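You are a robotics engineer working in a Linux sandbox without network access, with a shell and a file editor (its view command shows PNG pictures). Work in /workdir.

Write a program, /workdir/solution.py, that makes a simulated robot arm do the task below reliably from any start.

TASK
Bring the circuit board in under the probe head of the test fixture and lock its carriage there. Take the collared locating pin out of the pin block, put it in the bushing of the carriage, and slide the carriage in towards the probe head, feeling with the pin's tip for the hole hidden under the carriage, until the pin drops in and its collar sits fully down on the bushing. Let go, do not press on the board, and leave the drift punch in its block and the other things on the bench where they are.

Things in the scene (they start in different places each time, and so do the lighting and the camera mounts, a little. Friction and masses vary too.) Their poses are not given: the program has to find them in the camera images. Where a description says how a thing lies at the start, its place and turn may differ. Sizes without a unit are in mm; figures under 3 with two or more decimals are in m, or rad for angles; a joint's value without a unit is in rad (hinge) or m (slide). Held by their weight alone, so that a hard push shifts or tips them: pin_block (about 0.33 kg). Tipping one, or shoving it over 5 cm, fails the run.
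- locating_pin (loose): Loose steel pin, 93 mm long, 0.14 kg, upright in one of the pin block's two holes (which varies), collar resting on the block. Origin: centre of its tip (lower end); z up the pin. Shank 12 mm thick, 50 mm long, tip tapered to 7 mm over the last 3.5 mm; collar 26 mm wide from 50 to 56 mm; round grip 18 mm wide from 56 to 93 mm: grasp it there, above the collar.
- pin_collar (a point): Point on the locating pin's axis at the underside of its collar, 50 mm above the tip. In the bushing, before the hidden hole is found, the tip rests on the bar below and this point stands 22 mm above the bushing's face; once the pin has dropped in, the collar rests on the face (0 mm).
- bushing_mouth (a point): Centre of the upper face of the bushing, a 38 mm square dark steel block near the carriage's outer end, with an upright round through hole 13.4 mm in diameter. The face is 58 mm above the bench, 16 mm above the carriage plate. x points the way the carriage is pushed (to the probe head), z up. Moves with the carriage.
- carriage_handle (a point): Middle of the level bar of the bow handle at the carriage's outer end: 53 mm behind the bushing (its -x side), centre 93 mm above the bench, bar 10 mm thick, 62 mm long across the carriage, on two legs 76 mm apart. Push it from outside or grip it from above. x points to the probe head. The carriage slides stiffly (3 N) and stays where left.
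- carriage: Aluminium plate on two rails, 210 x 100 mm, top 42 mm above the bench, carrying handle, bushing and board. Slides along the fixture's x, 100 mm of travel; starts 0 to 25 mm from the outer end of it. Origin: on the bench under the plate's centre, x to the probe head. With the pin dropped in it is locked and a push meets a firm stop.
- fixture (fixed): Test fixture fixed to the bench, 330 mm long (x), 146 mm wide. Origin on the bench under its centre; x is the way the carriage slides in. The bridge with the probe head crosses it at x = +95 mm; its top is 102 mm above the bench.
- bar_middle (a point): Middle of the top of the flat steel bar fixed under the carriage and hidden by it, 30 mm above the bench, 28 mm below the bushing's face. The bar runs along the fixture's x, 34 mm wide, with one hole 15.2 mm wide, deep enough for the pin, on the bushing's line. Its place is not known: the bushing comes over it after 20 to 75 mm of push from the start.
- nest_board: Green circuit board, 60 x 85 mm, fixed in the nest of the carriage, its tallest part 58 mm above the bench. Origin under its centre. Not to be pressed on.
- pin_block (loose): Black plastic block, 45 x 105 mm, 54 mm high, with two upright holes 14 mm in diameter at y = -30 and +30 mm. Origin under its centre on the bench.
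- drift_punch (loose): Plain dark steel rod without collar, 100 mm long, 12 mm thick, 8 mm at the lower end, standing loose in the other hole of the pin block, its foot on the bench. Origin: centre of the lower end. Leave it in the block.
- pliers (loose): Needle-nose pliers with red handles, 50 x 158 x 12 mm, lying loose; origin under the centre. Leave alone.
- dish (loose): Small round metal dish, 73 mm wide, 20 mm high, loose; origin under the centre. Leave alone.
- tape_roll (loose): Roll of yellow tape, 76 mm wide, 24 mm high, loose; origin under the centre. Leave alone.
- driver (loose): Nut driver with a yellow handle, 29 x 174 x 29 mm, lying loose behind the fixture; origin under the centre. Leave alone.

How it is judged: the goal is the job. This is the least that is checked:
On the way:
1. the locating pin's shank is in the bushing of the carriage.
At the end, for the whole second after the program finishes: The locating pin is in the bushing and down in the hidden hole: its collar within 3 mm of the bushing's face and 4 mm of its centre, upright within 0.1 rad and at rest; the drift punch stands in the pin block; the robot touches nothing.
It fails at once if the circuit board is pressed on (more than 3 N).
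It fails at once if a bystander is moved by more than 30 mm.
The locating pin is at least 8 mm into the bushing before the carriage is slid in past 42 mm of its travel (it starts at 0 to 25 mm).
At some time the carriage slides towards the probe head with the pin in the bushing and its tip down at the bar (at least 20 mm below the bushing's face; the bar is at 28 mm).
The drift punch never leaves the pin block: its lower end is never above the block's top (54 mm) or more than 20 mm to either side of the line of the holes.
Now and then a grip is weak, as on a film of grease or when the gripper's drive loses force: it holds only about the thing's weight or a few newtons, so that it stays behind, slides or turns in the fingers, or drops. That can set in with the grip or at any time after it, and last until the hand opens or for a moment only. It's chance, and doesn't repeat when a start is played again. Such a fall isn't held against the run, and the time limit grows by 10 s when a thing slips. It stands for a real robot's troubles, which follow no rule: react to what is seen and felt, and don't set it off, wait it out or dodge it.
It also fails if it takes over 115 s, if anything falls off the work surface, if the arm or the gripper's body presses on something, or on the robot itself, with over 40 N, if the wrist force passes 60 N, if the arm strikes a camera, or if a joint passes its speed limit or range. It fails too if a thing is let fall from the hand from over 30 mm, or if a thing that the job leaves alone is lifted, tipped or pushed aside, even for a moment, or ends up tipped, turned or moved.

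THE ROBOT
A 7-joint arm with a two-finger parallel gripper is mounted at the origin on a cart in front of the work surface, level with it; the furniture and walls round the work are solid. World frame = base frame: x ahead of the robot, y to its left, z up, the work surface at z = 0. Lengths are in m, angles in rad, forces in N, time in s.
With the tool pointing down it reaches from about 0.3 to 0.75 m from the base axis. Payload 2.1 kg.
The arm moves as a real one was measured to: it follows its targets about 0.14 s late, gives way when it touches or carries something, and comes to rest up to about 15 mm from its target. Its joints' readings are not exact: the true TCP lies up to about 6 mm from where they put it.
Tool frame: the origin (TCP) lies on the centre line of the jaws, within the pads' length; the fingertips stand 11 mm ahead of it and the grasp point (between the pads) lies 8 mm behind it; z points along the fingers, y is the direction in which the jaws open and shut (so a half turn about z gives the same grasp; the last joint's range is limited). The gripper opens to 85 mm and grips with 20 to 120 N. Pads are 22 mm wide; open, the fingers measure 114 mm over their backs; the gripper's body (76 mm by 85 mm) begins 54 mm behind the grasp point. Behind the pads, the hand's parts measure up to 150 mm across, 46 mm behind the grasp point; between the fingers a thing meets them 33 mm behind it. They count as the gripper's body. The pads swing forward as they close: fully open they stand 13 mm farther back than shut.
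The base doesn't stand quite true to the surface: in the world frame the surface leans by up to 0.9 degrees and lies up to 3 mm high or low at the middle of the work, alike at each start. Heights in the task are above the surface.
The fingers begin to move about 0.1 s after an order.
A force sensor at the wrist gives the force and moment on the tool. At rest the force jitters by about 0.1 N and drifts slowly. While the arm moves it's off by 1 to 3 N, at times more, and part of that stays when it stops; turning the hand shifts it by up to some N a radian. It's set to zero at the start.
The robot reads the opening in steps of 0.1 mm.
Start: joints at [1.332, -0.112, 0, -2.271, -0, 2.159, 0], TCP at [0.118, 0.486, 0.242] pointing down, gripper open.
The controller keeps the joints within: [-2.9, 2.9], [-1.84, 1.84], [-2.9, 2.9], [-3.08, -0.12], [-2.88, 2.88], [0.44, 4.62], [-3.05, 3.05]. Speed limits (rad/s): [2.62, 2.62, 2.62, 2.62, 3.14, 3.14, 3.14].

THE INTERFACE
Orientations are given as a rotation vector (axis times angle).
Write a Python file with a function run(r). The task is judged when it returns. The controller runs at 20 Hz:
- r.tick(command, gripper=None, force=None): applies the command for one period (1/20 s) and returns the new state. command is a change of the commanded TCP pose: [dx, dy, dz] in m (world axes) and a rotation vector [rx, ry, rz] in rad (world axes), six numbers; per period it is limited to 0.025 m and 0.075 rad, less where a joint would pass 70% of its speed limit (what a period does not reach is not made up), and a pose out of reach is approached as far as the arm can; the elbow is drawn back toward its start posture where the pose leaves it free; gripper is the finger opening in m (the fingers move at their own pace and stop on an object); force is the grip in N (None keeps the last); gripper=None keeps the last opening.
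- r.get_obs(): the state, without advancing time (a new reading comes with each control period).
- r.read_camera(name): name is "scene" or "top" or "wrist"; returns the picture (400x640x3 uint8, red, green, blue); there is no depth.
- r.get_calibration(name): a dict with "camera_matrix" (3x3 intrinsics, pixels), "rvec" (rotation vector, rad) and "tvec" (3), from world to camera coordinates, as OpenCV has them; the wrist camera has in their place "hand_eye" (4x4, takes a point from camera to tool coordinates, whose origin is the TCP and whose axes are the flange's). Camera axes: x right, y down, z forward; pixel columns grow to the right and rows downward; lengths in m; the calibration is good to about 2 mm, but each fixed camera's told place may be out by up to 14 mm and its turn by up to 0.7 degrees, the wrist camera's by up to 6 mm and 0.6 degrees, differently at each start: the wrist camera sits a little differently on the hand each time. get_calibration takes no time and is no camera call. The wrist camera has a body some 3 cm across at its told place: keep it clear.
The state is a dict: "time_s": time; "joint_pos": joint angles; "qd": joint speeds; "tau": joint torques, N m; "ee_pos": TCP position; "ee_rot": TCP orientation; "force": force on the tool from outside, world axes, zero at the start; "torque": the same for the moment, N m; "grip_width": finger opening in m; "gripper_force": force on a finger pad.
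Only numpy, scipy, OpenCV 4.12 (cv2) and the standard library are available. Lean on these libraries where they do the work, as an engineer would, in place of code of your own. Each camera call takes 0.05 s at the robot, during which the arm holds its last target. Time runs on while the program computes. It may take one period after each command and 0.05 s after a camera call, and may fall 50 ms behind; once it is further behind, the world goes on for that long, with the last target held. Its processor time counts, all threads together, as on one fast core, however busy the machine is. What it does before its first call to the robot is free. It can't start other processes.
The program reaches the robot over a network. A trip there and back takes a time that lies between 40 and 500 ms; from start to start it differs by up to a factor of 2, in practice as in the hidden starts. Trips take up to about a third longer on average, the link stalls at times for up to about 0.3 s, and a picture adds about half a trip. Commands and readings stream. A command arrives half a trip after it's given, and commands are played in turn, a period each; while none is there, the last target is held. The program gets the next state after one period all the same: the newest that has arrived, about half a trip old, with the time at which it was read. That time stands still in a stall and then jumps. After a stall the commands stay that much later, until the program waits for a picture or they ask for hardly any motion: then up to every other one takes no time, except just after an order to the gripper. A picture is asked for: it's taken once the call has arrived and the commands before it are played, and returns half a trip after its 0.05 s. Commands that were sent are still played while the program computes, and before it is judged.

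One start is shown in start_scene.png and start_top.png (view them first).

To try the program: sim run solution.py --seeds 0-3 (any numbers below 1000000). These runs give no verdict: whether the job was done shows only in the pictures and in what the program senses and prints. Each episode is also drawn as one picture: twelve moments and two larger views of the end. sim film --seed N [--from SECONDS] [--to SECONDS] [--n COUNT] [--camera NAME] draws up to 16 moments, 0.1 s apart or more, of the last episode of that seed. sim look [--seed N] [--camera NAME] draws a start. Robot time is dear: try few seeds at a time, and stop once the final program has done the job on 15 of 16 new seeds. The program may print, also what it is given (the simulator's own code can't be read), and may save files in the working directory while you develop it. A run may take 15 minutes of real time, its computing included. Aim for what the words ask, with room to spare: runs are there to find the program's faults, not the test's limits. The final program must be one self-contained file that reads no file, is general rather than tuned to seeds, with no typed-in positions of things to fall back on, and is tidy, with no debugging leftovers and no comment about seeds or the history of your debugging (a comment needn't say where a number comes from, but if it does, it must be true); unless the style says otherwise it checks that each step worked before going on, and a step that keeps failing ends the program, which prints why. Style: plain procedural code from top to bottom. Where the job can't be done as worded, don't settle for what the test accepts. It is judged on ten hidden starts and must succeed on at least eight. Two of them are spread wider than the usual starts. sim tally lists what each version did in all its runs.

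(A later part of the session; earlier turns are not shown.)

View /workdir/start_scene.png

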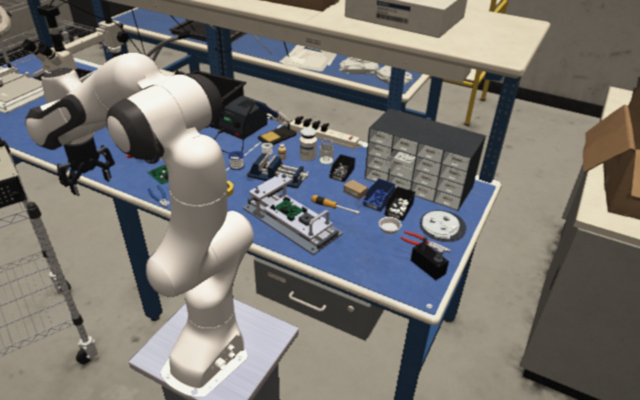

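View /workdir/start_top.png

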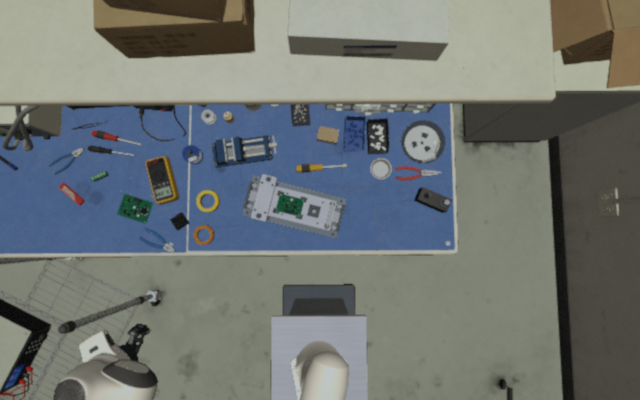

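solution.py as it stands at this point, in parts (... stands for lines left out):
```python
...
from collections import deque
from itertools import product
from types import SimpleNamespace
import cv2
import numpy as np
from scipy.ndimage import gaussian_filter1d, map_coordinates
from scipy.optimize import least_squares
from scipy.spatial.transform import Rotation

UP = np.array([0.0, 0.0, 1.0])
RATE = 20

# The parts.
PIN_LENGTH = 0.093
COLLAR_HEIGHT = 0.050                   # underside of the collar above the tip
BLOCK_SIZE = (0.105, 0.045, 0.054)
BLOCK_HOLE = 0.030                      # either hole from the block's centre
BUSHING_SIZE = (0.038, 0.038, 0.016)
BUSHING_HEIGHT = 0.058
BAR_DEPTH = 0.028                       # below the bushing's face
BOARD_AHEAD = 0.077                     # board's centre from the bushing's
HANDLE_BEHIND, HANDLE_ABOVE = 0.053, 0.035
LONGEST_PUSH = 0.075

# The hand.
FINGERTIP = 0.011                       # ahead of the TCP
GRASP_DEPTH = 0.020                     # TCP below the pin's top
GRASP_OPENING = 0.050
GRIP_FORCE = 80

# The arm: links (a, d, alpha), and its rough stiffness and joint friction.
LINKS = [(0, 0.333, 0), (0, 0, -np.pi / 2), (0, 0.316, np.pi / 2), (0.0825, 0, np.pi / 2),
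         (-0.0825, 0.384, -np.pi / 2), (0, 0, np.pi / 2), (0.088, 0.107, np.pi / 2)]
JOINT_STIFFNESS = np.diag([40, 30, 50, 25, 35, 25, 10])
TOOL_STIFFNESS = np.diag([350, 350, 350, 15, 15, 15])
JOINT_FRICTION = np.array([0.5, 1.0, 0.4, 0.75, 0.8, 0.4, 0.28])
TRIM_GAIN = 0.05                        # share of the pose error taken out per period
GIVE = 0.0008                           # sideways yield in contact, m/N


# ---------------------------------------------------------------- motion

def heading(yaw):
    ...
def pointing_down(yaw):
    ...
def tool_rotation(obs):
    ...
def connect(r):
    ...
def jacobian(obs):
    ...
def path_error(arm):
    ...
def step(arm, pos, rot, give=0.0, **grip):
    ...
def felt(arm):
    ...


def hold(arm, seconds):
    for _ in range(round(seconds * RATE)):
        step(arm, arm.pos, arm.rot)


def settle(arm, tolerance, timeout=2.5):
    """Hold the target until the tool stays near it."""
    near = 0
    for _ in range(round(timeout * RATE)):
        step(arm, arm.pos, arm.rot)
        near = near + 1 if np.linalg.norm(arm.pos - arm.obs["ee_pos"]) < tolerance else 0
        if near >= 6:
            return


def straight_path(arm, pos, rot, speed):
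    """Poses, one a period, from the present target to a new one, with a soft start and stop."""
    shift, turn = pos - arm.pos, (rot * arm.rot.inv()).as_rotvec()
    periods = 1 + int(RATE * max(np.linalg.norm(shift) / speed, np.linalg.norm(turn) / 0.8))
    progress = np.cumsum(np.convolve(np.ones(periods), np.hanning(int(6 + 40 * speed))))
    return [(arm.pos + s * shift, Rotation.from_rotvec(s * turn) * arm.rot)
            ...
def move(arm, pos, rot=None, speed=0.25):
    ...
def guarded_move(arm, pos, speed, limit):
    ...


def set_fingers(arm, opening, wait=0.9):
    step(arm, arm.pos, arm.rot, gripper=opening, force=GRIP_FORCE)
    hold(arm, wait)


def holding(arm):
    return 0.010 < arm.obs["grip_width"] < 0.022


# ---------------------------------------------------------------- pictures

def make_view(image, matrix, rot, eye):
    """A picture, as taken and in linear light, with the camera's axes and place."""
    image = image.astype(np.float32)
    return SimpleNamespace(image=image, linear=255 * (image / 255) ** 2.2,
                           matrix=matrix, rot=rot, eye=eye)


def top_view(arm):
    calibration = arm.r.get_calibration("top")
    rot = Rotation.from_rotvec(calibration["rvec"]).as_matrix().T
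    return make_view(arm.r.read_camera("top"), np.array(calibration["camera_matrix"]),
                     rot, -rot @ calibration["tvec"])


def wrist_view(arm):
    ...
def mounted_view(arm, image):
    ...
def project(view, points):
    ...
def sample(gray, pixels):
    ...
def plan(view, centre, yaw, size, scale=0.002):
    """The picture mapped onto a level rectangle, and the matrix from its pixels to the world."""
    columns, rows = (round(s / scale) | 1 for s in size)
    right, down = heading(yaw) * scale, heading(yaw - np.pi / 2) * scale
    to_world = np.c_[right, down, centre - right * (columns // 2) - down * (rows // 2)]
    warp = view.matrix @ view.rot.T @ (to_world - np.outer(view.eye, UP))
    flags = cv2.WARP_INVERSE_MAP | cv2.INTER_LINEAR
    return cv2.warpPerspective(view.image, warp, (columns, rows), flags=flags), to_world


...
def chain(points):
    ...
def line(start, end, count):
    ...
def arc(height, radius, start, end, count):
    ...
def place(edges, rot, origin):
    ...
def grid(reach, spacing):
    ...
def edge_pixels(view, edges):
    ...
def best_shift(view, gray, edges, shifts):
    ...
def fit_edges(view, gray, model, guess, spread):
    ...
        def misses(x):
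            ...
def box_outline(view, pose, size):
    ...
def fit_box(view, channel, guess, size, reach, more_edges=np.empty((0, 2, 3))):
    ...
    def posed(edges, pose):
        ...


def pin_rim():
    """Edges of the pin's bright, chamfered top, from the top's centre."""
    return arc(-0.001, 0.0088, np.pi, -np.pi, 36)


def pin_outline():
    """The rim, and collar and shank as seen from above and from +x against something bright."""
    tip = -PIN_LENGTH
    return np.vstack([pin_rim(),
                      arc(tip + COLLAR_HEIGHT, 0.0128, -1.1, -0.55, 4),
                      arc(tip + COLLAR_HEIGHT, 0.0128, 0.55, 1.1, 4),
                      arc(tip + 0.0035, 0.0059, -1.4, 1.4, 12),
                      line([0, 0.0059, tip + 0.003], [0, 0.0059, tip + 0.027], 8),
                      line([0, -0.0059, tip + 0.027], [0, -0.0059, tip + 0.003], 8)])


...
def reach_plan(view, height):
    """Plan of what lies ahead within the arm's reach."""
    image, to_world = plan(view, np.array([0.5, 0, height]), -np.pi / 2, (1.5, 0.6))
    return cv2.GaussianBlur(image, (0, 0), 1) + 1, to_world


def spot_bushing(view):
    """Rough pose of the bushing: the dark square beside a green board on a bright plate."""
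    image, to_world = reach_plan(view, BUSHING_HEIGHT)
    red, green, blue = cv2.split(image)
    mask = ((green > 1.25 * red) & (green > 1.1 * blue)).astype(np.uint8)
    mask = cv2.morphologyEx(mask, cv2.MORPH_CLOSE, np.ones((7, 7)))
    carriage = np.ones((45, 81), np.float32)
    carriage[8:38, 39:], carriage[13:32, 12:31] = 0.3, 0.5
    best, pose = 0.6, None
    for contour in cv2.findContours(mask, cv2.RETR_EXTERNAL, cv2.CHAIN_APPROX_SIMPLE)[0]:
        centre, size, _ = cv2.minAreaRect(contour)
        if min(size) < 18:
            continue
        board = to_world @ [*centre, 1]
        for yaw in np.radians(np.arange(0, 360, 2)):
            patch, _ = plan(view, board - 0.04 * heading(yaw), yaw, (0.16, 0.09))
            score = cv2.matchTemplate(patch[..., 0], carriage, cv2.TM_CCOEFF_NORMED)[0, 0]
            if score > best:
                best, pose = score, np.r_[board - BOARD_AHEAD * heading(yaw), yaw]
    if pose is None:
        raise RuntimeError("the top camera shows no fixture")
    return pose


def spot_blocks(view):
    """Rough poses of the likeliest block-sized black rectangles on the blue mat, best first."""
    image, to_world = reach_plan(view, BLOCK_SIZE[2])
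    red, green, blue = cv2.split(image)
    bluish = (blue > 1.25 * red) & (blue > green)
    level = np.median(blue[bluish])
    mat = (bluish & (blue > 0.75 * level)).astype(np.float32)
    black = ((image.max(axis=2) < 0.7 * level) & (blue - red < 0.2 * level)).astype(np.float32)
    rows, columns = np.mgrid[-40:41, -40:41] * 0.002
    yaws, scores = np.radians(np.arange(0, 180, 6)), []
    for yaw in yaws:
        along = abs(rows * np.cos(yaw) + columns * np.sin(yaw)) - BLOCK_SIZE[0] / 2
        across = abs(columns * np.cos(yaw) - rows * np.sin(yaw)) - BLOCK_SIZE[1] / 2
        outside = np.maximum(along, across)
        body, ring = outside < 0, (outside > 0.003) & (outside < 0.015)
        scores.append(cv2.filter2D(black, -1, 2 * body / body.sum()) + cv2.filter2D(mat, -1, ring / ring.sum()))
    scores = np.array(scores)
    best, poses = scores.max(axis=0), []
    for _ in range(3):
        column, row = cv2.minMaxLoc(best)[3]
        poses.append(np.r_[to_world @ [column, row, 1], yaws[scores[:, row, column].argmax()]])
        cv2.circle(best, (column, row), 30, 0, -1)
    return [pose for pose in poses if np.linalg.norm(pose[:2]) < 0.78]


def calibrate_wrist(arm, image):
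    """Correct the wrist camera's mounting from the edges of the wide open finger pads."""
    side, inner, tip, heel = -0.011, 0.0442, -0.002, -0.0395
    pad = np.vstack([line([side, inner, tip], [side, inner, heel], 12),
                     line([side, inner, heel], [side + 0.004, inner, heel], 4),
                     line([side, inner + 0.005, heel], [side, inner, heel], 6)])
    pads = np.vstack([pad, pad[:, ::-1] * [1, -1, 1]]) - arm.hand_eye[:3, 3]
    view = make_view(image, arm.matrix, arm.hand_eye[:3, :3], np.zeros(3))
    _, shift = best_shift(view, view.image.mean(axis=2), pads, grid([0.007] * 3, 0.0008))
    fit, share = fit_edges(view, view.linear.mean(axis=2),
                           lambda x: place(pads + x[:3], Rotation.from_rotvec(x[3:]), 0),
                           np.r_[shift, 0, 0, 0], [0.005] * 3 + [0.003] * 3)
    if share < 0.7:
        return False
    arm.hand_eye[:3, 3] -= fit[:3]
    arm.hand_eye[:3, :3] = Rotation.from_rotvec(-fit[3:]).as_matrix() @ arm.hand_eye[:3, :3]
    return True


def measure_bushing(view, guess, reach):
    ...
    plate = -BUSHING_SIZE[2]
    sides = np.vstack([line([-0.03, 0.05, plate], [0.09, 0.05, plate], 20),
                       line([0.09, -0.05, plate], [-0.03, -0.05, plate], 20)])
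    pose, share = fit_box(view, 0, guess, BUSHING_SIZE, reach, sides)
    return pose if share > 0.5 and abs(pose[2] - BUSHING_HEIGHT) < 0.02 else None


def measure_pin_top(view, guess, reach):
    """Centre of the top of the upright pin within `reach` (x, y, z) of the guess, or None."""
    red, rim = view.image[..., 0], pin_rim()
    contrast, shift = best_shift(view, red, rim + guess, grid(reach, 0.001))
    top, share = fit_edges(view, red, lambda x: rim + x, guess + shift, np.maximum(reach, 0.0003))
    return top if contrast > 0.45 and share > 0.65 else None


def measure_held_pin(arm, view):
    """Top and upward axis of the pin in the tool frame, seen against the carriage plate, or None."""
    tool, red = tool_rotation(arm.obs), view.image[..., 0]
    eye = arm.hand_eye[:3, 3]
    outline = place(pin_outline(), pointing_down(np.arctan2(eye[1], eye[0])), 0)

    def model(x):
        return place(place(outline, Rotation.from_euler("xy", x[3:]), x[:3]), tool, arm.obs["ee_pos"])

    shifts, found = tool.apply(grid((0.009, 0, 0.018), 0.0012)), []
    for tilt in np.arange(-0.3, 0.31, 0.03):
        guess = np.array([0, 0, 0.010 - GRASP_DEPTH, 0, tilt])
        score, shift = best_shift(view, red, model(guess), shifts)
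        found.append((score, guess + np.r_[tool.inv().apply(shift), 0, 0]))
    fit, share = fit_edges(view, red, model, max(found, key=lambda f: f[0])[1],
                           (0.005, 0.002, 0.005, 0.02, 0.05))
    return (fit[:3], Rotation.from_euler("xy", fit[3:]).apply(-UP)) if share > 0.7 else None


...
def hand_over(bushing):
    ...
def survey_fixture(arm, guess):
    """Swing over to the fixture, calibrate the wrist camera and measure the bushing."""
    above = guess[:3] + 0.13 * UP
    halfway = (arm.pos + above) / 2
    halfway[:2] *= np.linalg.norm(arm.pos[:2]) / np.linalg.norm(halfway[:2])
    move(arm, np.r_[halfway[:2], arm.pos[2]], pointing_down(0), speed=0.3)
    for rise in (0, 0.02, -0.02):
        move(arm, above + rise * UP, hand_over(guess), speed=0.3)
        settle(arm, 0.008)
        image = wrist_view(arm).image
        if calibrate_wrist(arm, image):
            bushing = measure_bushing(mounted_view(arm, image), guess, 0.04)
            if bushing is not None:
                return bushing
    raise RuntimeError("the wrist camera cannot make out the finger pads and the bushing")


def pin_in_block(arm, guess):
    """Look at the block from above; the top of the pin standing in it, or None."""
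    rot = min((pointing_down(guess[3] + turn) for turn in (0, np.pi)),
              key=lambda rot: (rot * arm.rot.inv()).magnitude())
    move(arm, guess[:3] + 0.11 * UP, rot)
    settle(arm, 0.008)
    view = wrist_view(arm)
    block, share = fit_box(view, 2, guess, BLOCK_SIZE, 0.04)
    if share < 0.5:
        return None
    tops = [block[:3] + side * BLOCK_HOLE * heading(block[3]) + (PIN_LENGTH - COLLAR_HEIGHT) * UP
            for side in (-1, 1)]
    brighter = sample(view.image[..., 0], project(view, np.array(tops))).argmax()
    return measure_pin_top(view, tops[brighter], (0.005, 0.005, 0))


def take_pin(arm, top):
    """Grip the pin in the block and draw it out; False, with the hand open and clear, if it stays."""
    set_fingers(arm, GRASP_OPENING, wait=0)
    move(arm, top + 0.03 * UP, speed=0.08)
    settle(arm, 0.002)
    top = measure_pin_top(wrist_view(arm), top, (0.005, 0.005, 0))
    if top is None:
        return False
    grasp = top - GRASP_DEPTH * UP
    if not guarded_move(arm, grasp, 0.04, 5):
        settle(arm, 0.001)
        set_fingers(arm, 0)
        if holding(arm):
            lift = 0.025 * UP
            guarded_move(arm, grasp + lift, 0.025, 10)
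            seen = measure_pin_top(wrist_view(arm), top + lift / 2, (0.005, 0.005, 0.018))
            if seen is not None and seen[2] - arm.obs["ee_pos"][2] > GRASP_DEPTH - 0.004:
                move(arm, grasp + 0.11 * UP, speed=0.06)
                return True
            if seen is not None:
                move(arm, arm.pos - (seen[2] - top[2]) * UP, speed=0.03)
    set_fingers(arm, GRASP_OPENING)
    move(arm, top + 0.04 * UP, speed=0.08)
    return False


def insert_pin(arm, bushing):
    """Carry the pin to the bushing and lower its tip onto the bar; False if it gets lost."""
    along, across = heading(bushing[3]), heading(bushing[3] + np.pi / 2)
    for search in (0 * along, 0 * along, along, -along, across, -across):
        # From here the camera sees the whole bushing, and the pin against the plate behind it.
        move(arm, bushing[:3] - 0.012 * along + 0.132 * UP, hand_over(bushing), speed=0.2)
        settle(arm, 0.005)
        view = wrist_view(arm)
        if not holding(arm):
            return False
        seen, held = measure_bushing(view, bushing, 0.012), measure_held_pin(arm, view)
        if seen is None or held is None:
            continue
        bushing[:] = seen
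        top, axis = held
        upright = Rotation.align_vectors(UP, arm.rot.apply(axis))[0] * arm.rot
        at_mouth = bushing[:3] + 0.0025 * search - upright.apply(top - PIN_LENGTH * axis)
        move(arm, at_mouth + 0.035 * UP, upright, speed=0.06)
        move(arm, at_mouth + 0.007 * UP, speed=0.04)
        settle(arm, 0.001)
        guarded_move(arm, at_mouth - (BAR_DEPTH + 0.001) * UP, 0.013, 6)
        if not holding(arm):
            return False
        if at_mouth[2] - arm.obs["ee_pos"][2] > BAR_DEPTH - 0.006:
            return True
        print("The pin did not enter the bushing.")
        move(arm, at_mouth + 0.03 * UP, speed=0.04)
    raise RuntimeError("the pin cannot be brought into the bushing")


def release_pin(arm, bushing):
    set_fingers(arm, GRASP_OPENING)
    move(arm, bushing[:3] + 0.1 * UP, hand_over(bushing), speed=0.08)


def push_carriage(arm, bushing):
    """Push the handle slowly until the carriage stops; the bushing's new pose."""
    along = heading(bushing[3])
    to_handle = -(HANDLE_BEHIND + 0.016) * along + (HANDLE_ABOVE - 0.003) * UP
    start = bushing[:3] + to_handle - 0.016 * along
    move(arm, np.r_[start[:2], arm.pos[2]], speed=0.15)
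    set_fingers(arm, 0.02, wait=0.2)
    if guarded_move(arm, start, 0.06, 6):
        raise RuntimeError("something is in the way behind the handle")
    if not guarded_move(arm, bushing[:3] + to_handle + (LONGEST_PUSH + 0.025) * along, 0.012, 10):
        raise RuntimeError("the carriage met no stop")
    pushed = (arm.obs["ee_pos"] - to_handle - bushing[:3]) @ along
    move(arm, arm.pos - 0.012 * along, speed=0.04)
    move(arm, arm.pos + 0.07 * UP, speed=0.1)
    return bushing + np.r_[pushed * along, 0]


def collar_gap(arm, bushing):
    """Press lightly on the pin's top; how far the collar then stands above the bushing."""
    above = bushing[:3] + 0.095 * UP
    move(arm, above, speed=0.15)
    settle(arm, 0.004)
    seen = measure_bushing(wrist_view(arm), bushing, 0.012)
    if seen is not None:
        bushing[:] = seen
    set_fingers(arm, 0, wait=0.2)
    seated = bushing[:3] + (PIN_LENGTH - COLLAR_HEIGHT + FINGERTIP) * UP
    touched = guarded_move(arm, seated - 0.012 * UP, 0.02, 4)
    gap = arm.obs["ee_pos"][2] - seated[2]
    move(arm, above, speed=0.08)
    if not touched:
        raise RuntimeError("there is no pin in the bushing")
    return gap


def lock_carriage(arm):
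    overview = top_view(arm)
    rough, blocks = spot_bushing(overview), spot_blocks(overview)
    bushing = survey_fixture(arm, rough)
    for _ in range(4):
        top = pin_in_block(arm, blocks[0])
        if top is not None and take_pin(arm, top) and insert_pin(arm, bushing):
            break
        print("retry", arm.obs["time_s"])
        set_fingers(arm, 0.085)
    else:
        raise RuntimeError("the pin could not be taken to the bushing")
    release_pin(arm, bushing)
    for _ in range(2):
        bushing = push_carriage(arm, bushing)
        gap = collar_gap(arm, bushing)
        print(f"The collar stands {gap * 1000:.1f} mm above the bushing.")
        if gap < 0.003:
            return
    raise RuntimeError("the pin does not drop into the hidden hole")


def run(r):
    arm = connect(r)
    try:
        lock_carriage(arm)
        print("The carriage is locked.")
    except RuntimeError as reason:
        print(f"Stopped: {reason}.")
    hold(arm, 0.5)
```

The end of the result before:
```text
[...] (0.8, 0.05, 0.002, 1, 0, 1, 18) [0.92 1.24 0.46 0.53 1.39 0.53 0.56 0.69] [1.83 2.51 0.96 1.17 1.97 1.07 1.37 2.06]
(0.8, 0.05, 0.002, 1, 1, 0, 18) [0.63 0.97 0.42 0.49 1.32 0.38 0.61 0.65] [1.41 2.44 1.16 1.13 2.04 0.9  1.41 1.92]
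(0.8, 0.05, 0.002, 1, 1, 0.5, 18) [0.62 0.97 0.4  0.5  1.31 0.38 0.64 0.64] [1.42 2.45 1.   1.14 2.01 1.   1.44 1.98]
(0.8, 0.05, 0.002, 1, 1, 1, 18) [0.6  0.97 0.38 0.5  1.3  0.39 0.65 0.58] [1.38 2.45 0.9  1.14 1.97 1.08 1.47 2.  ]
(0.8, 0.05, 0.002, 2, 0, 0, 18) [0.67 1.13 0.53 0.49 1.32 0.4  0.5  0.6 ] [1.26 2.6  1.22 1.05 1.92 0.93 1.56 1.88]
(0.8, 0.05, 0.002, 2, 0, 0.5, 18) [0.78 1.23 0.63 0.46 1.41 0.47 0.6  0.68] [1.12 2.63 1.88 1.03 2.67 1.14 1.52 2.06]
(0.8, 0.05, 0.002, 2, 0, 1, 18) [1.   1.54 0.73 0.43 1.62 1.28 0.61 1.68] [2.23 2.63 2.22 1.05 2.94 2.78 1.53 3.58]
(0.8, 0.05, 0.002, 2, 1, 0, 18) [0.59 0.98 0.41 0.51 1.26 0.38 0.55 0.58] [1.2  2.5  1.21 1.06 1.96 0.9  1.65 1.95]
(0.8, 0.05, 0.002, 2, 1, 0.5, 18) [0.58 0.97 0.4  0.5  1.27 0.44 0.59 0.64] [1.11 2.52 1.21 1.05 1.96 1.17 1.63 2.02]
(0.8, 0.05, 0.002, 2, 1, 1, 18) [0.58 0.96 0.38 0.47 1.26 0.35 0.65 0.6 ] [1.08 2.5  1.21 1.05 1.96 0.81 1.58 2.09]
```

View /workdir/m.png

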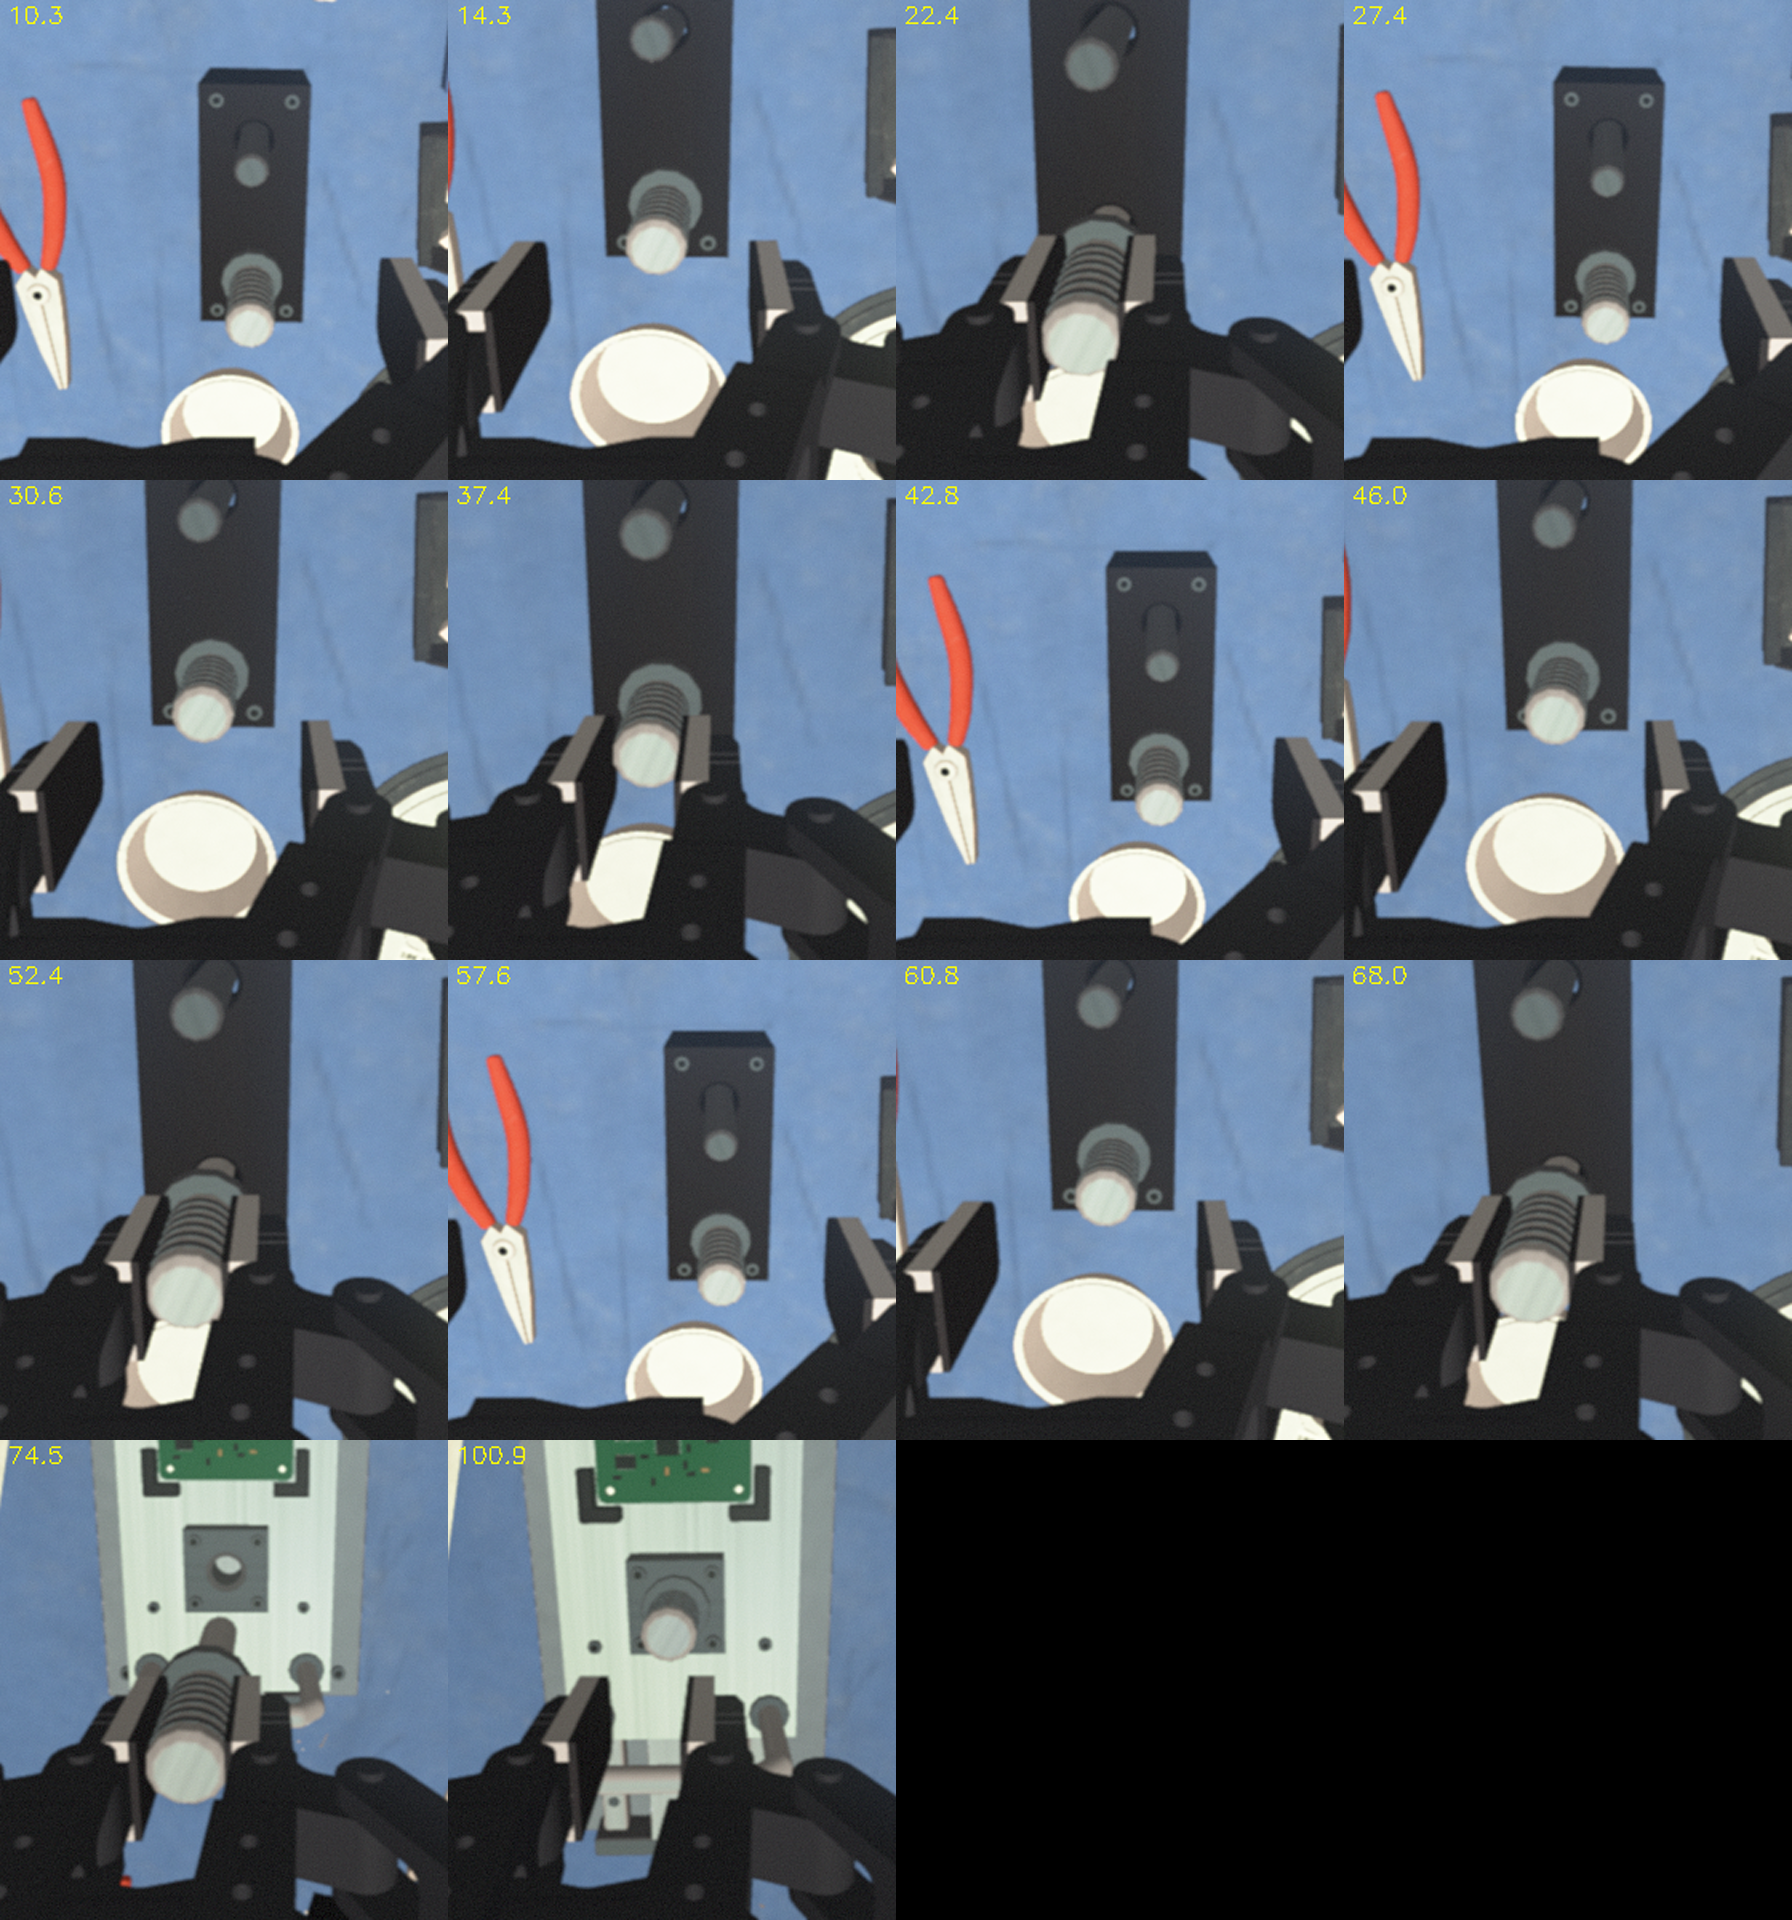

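```bash
cd /workdir; cat > ed.py <<'E'
import re
def load(): return open('solution.py').read()
def rep(s,a,b):
    assert s.count(a)==1,(s.count(a),a);return s.replace(a,b)
def fn(s,name,new):
    m=re.search(r'^def '+name+r'\(.*?(?=\n\n\n|\Z)',s,re.S|re.M);return s[:m.start()]+new.strip('\n')+s[m.end():]
def save(s): open('solution.py','w').write(s.rstrip('\n')+'\n')
E
python3 - <<'E'
from ed import *
s=load()
s=rep(s,'''JOINT_FRICTION = np.array([0.5, 1.0, 0.4, 0.75, 0.8, 0.4, 0.28])
TRIM_GAIN = 0.05 ''','''JOINT_FRICTION = np.array([0, 1.0, 0, 0.75, 0.8, 0.4, 0.28])
TRIM_GAIN = 0.04 ''')
s=rep(s,"and joint friction.\nLINKS","and joint friction.\n# Joints 1 and 3 get no friction compensation: the drifting elbow keeps them sliding.\nLINKS")
s=rep(s,"maxlen=15","maxlen=18")
s=fn(s,'settle','''
def settle(arm, tolerance, timeout=2.5):
    """Hold the target until the tool stays near it; the height matters less."""
    near = 0
    for _ in range(round(timeout * RATE)):
        step(arm, arm.pos, arm.rot)
        error = np.linalg.norm((arm.pos - arm.obs["ee_pos"]) * [1, 1, 0.4])
        near = near + 1 if error < tolerance else 0
        if near >= 5:
            return
''')
s=fn(s,'holding','''
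def holding(arm):
    return 0.010 < arm.obs["grip_width"] < 0.022


def holding_firmly(arm):
    return holding(arm) and arm.obs["gripper_force"] > GRIP_FORCE / 2


def to_world(arm, point):
    return arm.obs["ee_pos"] + tool_rotation(arm.obs).apply(point)


def to_tool(arm, point):
    return tool_rotation(arm.obs).inv().apply(point - arm.obs["ee_pos"])
''')
s=s.replace('to_world =','mapping =').replace('(to_world -','(mapping -').replace(', to_world\n',', mapping\n').replace('to_world @','mapping @')
s=rep(s,'''def spot_blocks(view):
    """Rough poses of the likeliest block-sized black rectangles on the blue mat, best first."""''','''def spot_block(view):
    """Rough pose of the pin block: a black rectangle of its size on the blue mat."""''')
s=s[:s.index("    scores = np.array(scores)\n")]+'''    pixels = np.indices(mat.shape)
    places = np.dstack([pixels[1], pixels[0], np.ones(mat.shape)]) @ mapping.T
    scores = np.array(scores) * (np.linalg.norm(places, axis=2) < 0.78)
    turn, row, column = np.unravel_index(scores.argmax(), scores.shape)
    if scores.max() < 1.5:
        raise RuntimeError("the top camera shows no pin block")
    return np.r_[places[row, column], yaws[turn]]
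'''+s[s.index("\n\ndef calibrate_wrist"):]
s=fn(s,'pin_rim','''
def pin_rim(radius=RIM_RADIUS):
    """Edges of the pin's bright top, from its centre; the lighting decides how wide it looks."""
    return arc(-0.0007, radius, np.pi, -np.pi, 36)
''')
s=rep(s,"BLOCK_SIZE = ","RIM_RADIUS = 0.0086                     # of the pin's chamfered top\nBLOCK_SIZE = ")
s=rep(s,"def pin_outline():","def pin_outline(rim_radius):");s=rep(s,"np.vstack([pin_rim(),","np.vstack([pin_rim(rim_radius),")
s=fn(s,'measure_pin_top','''
def measure_pin_top(view, guess, reach):
    """Centre of the top of the upright pin within `reach` (x, y, z) of the guess, or None."""
    red = view.image[..., 0]
    contrast, shift = best_shift(view, red, pin_rim() + guess, grid(reach, 0.001))
    fit, share = fit_edges(view, red, lambda x: pin_rim(x[3]) + x[:3], np.r_[guess + shift, RIM_RADIUS],
                           np.r_[np.maximum(reach, 0.0003), 0.0006])
    return fit[:3] if contrast > 0.4 and share > 0.5 else None
''')
s=fn(s,'measure_held_pin','''
def measure_held_pin(arm, view, gripped):
    """Tip and upward axis of the pin in the tool frame, seen against the carriage plate, or None.

    `gripped` is where its top was at first; since then it may have slid or turned between the pads.
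    """
    tool, red = tool_rotation(arm.obs), view.image[..., 0]
    facing = pointing_down(np.arctan2(arm.hand_eye[1, 3], arm.hand_eye[0, 3]))

    def pose(x):
        tilt = Rotation.from_euler("xy", x[3:5])
        return tilt * facing, np.r_[x[:2], 0] + tilt.apply(x[2] * UP)

    def model(x):
        return place(place(pin_outline(x[5]), *pose(x)), tool, arm.obs["ee_pos"])

    found = []
    for tilt in np.linspace(-0.4, 0.4, 33):
        guess = np.r_[gripped, 0, tilt, RIM_RADIUS]
        down = (tool * pose(guess)[0]).apply(-UP)
        score, shift = best_shift(view, red, model(guess), np.outer(np.arange(-0.008, 0.028, 0.001), down))
        guess[2] += shift @ down
        found.append((score, guess))
    fit, share = fit_edges(view, red, model, max(found, key=lambda f: f[0])[1],
                           (0.0003, 0.001, 0.005, 0.02, 0.05, 0.0006))
    rot, top = pose(fit)
    return (top - PIN_LENGTH * rot.apply(UP), rot.apply(UP)) if share > 0.6 else None
''')
s=fn(s,'take_pin','''
def take_pin(arm, top):
    """Grip the pin in the block and draw it out; its top in the tool frame, or None if it stays."""
    set_fingers(arm, GRASP_OPENING, wait=0)
    move(arm, top + 0.022 * UP, speed=0.08)
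    settle(arm, 0.003)
    nearby = (0.005, 0.005, 0)
    top = measure_pin_top(wrist_view(arm), top, nearby)
    if top is None:
        return None
    grasp = top - GRASP_DEPTH * UP
    blocked = guarded_move(arm, grasp, 0.04, 5)
    for _ in range(0 if blocked else 3):
        settle(arm, 0.0015)
        set_fingers(arm, 0, wait=0.5)
        seen = measure_pin_top(wrist_view(arm), top, nearby)
        if seen is not None and holding_firmly(arm):
            gripped = to_tool(arm, seen)
            hold(arm, 0.2)
            guarded_move(arm, grasp + 0.022 * UP, 0.03, 10)
            view = wrist_view(arm)
            seen = measure_pin_top(view, to_world(arm, gripped), nearby)
            if seen is not None and holding_firmly(arm) and abs(to_tool(arm, seen) - gripped)[0] < 0.001:
                move(arm, grasp + 0.11 * UP, speed=0.07)
                return gripped
            guarded_move(arm, grasp, 0.03, 5)
        print("The grip does not hold; gripping again.")
        set_fingers(arm, GRASP_OPENING, wait=0.6)
        move(arm, grasp, speed=0.04)
    move(arm, top + 0.04 * UP, speed=0.08)
    return None
''')
s=fn(s,'insert_pin','''
def aim_pin(arm, bushing, tip, upright, offset):
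    """Bring the tip just above the mouth (plus `offset`), by looking and correcting."""
    for _ in range(3):
        move(arm, bushing[:3] + offset + 0.007 * UP - upright.apply(tip), upright, speed=0.05)
        settle(arm, 0.0015, timeout=1.5)
        bushing = refined_bushing(wrist_view(arm), bushing)
        if not holding(arm) or np.linalg.norm((bushing[:3] + offset - to_world(arm, tip))[:2]) < 0.0015:
            break
    return bushing


def insert_pin(arm, bushing, gripped):
    """Carry the pin to the bushing and lower its tip onto the bar.

    Returns the bushing's pose as last seen, and False if the pin got lost on the way.
    """
    along, across = heading(bushing[3]), heading(bushing[3] + np.pi / 2)
    for offset in 0.002 * np.array([0 * along, 0 * along, along, -along, across, -across]):
        # From here the camera sees the whole bushing, and the pin against the plate behind it.
        move(arm, bushing[:3] - 0.010 * along + 0.13 * UP, hand_over(bushing), speed=0.2)
        settle(arm, 0.008)
        view = wrist_view(arm)
        if not holding(arm):
            return bushing, False
        bushing, held = refined_bushing(view, bushing), measure_held_pin(arm, view, gripped)
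        if held is None:
            continue
        tip, axis = held
        upright = Rotation.align_vectors(UP, arm.rot.apply(axis))[0] * arm.rot
        bushing = aim_pin(arm, bushing, tip, upright, offset)
        at_mouth = bushing[:3] + offset - upright.apply(tip)
        if holding(arm):
            move(arm, np.r_[at_mouth[:2], arm.pos[2]], speed=0.02)
            guarded_move(arm, at_mouth - (BAR_DEPTH + 0.001) * UP, 0.015, 6)
        view = wrist_view(arm)
        if not holding(arm):
            return bushing, False
        top = to_world(arm, tip + PIN_LENGTH * axis)
        seen = measure_pin_top(view, top, (0, 0, 0.025))
        depth = bushing[2] + PIN_LENGTH - (top if seen is None else seen)[2]
        if depth > BAR_DEPTH - 0.008:
            return bushing, True
        print("The pin did not enter the bushing; trying again.")
        move(arm, at_mouth + 0.03 * UP, speed=0.04)
    raise RuntimeError("the pin cannot be brought into the bushing")
''')
s=rep(s,"def measure_pin_top(",'''def refined_bushing(view, bushing):
    """The bushing's pose measured afresh; as before if this view does not show it well."""
    seen = measure_bushing(view, bushing, 0.012)
    return bushing if seen is None else seen


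def measure_pin_top(''')
s=rep(s,'''    seen = measure_bushing(wrist_view(arm), bushing, 0.012)
    if seen is not None:
        bushing[:] = seen
''','''    bushing = refined_bushing(wrist_view(arm), bushing)
''')
s=fn(s,'release_pin','''
def let_go(arm, bushing):
    """Open the hand and look straight down on the bushing; whether the pin stands in it."""
    set_fingers(arm, GRASP_OPENING, wait=0.6)
    rot = hand_over(bushing)
    move(arm, bushing[:3] + 0.1 * UP, rot, speed=0.08)
    move(arm, arm.pos - rot.apply(arm.hand_eye[:3, 3]) * [1, 1, 0], speed=0.15)
    settle(arm, 0.008)
    on_bar = bushing[:3] + (PIN_LENGTH - BAR_DEPTH) * UP
    return measure_pin_top(wrist_view(arm), on_bar, (0.014, 0.014, 0)) is not None
''')
s=fn(s,'lock_carriage','''
def lock_carriage(arm):
    overview = top_view(arm)
    block = spot_block(overview)
    bushing = survey_fixture(arm, spot_bushing(overview))

    for _ in range(3):
        top = pin_in_block(arm, block)
        if top is None:
            raise RuntimeError("the pin is neither in its block nor in the bushing")
        gripped = take_pin(arm, top)
        if gripped is not None:
            bushing = insert_pin(arm, bushing, gripped)
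            if let_go(arm, bushing):
                break
    else:
        raise RuntimeError("the pin could not be taken to the bushing")

    for _ in range(2):
        bushing = push_carriage(arm, bushing)
        gap = collar_gap(arm, bushing)
        print(f"By touch the collar stands {gap * 1000:.1f} mm above the bushing.")
        if gap < 0.003:
            return
    raise RuntimeError("the pin does not drop into the hidden hole")
''')
s=s.replace("return bushing, False","return bushing").replace("return bushing, True","return bushing").replace("Returns the bushing's pose as last seen, and False if the pin got lost on the way.","Returns the bushing's pose as last seen, and does so early if the pin leaves the fingers.")
save(s)
E
cat solution.py devtail.py > dev.py; sim run dev.py --seeds 2-5
```

```text
seed 2: ran (63.1 s, 1.07 s of it while the program computed)
  peaks (forces smoothed over 0.04 s; joint_speed as a share of its limit): {'wrist_N': 14.47, 'joint_speed': 0.24}
  printed:
    tag a7e84
      0.0 spot_block [ 464.   -394.     54.   1675.52] 
      0.0 spot_bushing [ 484.03   26.37   58.   1326.45] 
      7.3 calibrate_wrist True c0.93 s1.00
      7.3 measure_bushing [ 472.04   21.6    60.44 1348.88] c0.99 s1.00
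     10.9 measure_pin_top [ 455.54 -372.52   96.85] c0.99 s1.00
     13.7 measure_pin_top [ 455.83 -372.59   96.85] c0.99 s0.92
     16.2 guarded_move False dF [-0.7  -0.52 -0.25] [0.56 0.73 0.84] err [-3.    1.54 -0.54] w 50.0 g 0
     17.6 measure_pin_top [ 455.65 -372.82   96.85] c0.92 s0.81
     20.2 guarded_move False dF [-0.29 -0.68 -3.83] [0.47 0.03 0.  ] err [ 0.61 -0.72 -4.92] w 15.8 g 78
     20.2 measure_pin_top [ 456.68 -372.33  114.72] c0.95 s0.81
     25.7 measure_bushing [ 472.86   22.37   60.18 1351.55] c0.99 s1.00
     25.7 measure_held_pin [ 1.21  0.59 78.43] [  10.02    0.21 -999.95] c0.94 s0.86
     28.8 measure_bushing [ 472.06   21.32   60.08 1351.9 ] c0.83 s0.92
     30.2 measure_bushing [ 471.97   21.35   60.04 1351.54] c0.84 s0.91
     31.7 measure_bushing [ 471.92   21.34   60.04 1351.89] c0.84 s0.91
     35.9 guarded_move False dF [-0.38 -1.01 -0.24] [0.56 0.15 0.59] err [-0.42 -1.3   0.9 ] w 15.8 g 78
     35.9 measure_pin_top [471.39  20.1  123.99] c0.83 s0.75
     39.9 measure_pin_top [472.7   22.32 125.04] c0.92 s0.89
     43.5 guarded_move False dF [-1.29 -0.73 -0.65] [0.42 1.42 1.09] err [-1.82 -0.86 -0.71] w 20.0 g 0
     51.8 guarded_move True dF [ -3.62 -13.92  -0.26] [0.25 0.38 2.27] err [ -9.51 -43.86   1.19] w 20.0 g 5
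     55.6 measure_bushing [ 484.34   74.42   60.42 1350.82] c0.84 s0.93
     60.0 guarded_move True dF [-2.34 -0.93 -0.34] [0.42 0.53 9.44] err [ 1.89 -0.51 13.78] w 0.0 g 5
    By touch the collar stands 1.8 mm above the bushing.
    The carriage is locked.
seed 3: ran (65.49 s, 1.14 s of it while the program computed)
  peaks (forces smoothed over 0.04 s; joint_speed as a share of its limit): {'wrist_N': 13.3, 'joint_speed': 0.15}
  printed:
    tag a7a53
      0.0 spot_block [ 434.   -284.     54.   1466.08] 
      0.0 spot_bushing [ 551.49   28.14   58.   1640.61] 
      6.8 calibrate_wrist True c0.90 s1.00
      6.8 measure_bushing [ 550.83   38.78   60.83 1622.7 ] c0.99 s1.00
     10.8 measure_pin_top [ 432.23 -302.47   98.55] c0.96 s1.00
     13.7 measure_pin_top [ 432.46 -301.82   98.55] c0.96 s1.00
     16.2 guarded_move False dF [-0.63 -0.57 -0.64] [0.84 0.52 1.33] err [-0.65  1.6   0.38] w 50.0 g 0
     18.0 measure_pin_top [ 432.85 -301.85   98.55] c0.93 s0.78
     20.3 guarded_move False dF [-0.71 -0.24 -3.46] [0.54 0.54 0.27] err [ 0.61 -0.1  -3.48] w 15.7 g 78
     20.3 measure_pin_top [ 432.75 -302.    116.1 ] c0.93 s0.75
     25.5 measure_bushing [ 549.31   39.72   60.35 1626.09] c0.99 s1.00
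     25.5 measure_held_pin [ 2.52  0.84 81.09] [   9.13   -2.63 -999.95] c0.93 s0.82
     28.0 measure_bushing [ 549.67   38.53   60.22 1623.9 ] c0.78 s0.90
     30.5 measure_bushing [ 549.82   39.47   61.05 1625.26] c0.78 s0.88
     33.1 measure_bushing [ 549.29   39.19   60.43 1628.69] c0.68 s0.86
     37.2 guarded_move False dF [-0.43 -1.45 -0.13] [0.59 0.38 3.14] err [-0.05 -1.63  0.46] w 15.7 g 78
     37.2 measure_pin_top [548.96  37.57 123.76] c0.79 s0.75
     41.0 measure_pin_top [550.39  39.67 125.43] c0.90 s1.00
     44.6 guarded_move False dF [-0.55  0.   -0.79] [0.87 1.26 0.71] err [-1.34  0.52 -1.25] w 20.0 g 0
     53.6 guarded_move True dF [ -0.63 -13.23  -0.69] [3.57 0.51 2.22] err [  4.17 -40.99   0.62] w 20.0 g 5
     57.9 measure_bushing [ 546.5    97.18   60.66 1624.84] c0.89 s0.94
     62.4 guarded_move True dF [-1.66 -0.67 -0.55] [0.64 0.44 8.05] err [ 1.71 -0.54 13.39] w 0.0 g 4
    By touch the collar stands 1.4 mm above the bushing.
    The carriage is locked.
seed 4: ran (56.66 s, 1.13 s of it while the program computed)
  peaks (forces smoothed over 0.04 s; joint_speed as a share of its limit): {'wrist_N': 14.25, 'joint_speed': 0.28}
  printed:
    tag 38efc
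      0.0 spot_block [ 512.   -368.     54.   1884.96] 
      0.0 spot_bushing [ 501.44   55.53   58.   1326.45] 
      7.2 calibrate_wrist True c0.87 s0.95
      7.2 measure_bushing [ 507.25   49.51   60.58 1343.2 ] c0.99 s1.00
     10.8 measure_pin_top [ 520.87 -356.23   96.24] c0.98 s1.00
     13.4 measure_pin_top [ 520.61 -357.36   96.25] c0.98 s1.00
     15.9 guarded_move False dF [-0.53 -0.86 -0.91] [0.44 0.41 0.58] err [-1.17 -0.22 -0.66] w 50.0 g 0
     16.6 measure_pin_top [ 520.31 -356.61   96.25] c0.97 s0.78
     18.9 guarded_move False dF [-0.79 -0.09 -2.6 ] [0.37 1.06 0.77] err [ 1.96 -1.09 -2.45] w 15.9 g 78
     18.9 measure_pin_top [ 521.68 -357.61  115.58] c0.98 s0.78
     24.0 measure_bushing [ 507.7    49.97   60.5  1343.48] c0.99 s1.00
     24.0 measure_held_pin [ 0.61  0.65 76.79] [  12.65   -1.27 -999.92] c0.94 s0.82
     27.1 measure_bushing [ 507.55   49.08   60.77 1343.24] c0.72 s0.86
     31.0 guarded_move False dF [-0.77 -1.06 -0.53] [0.24 0.22 0.52] err [-0.38 -1.08  0.8 ] w 15.9 g 78
     31.0 measure_pin_top [507.01  48.09 124.87] c0.68 s0.61
     34.7 measure_pin_top [509.13  48.55 125.77] c0.94 s1.00
     38.4 guarded_move False dF [-0.98 -0.14 -1.07] [0.77 0.98 0.68] err [-1.83  0.2  -0.74] w 20.0 g 0
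     46.0 guarded_move True dF [ -3.67 -13.78  -0.04] [0.7  0.32 4.07] err [-11.45 -54.04   1.45] w 20.0 g 5
     49.6 measure_bushing [ 517.69   91.88   60.97 1343.89] c0.89 s0.91
     53.6 guarded_move True dF [-2.36 -0.7  -0.43] [0.51 0.68 8.91] err [ 1.33 -0.31 13.25] w 0.0 g 3
    By touch the collar stands 1.3 mm above the bushing.
    The carriage is locked.
seed 5: ran (61.33 s, 1.11 s of it while the program computed)
  peaks (forces smoothed over 0.04 s; joint_speed as a share of its limit): {'wrist_N': 12.95, 'joint_speed': 0.3}
  printed:
    tag 3a607
      0.0 spot_block [ 460.   -268.     54.   1884.96] 
      0.0 spot_bushing [ 514.14  -37.45   58.   1431.17] 
      7.0 calibrate_wrist True c0.92 s0.95
      7.0 measure_bushing [ 515.6   -38.62   59.96 1458.11] c0.99 s1.00
      9.7 measure_pin_top [ 456.14 -241.26   98.27] c0.98 s1.00
     11.7 measure_pin_top [ 455.71 -241.07   98.27] c0.98 s1.00
     14.0 guarded_move False dF [-0.7  -0.53 -0.76] [0.17 0.45 0.48] err [-0.84  0.74 -1.34] w 50.0 g 0
     16.8 measure_pin_top [ 455.88 -240.07   98.27] c0.98 s0.81
    The grip does not hold; gripping again.
     19.1 measure_pin_top [ 455.48 -239.78   98.27] c0.98 s0.81
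    The grip does not hold; gripping again.
     21.3 measure_pin_top [ 455.68 -240.1    98.27] c0.99 s0.81
     23.5 guarded_move False dF [-1.44 -0.46 -3.99] [0.15 0.51 0.02] err [ 0.63 -0.36 -4.51] w 15.8 g 78
     23.5 measure_pin_top [ 455.15 -240.52  114.96] c0.99 s0.81
     27.6 measure_bushing [ 515.22  -38.04   59.72 1460.29] c0.99 s1.00
     27.6 measure_held_pin [ 1.43  0.59 80.04] [  16.58   -0.08 -999.86] c0.93 s0.78
     29.9 measure_bushing [ 514.74  -39.08   59.94 1458.51] c0.73 s0.91
     33.9 guarded_move False dF [-0.56 -1.   -0.39] [0.31 0.12 0.51] err [-0.38 -1.17  1.02] w 15.8 g 78
     33.9 measure_pin_top [514.2  -40.15 124.15] c0.68 s0.56
     37.2 measure_pin_top [515.64 -39.34 124.94] c0.98 s1.00
     41.0 guarded_move False dF [-0.81 -0.45 -0.34] [0.7  1.04 1.01] err [-1.72  0.86 -1.54] w 20.0 g 0
     49.9 guarded_move True dF [ -0.41 -13.1   -1.25] [2.29 0.38 0.87] err [ -3.19 -41.26  -0.07] w 20.0 g 3
     54.0 measure_bushing [ 521.11   19.06   60.18 1459.83] c0.89 s0.96
     58.3 guarded_move True dF [-2.03 -0.56 -0.79] [0.72 0.26 8.25] err [ 1.91 -0.63 13.63] w 0.0 g 3
    By touch the collar stands 1.6 mm above the bushing.
    The carriage is locked.
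seed 2 drawn, picture: /workdir/pics/film_11_2.png
seed 3 drawn, picture: /workdir/pics/film_11_3.png
seed 4 drawn, picture: /workdir/pics/film_11_4.png
seed 5 drawn, picture: /workdir/pics/film_11_5.png
4 run
```

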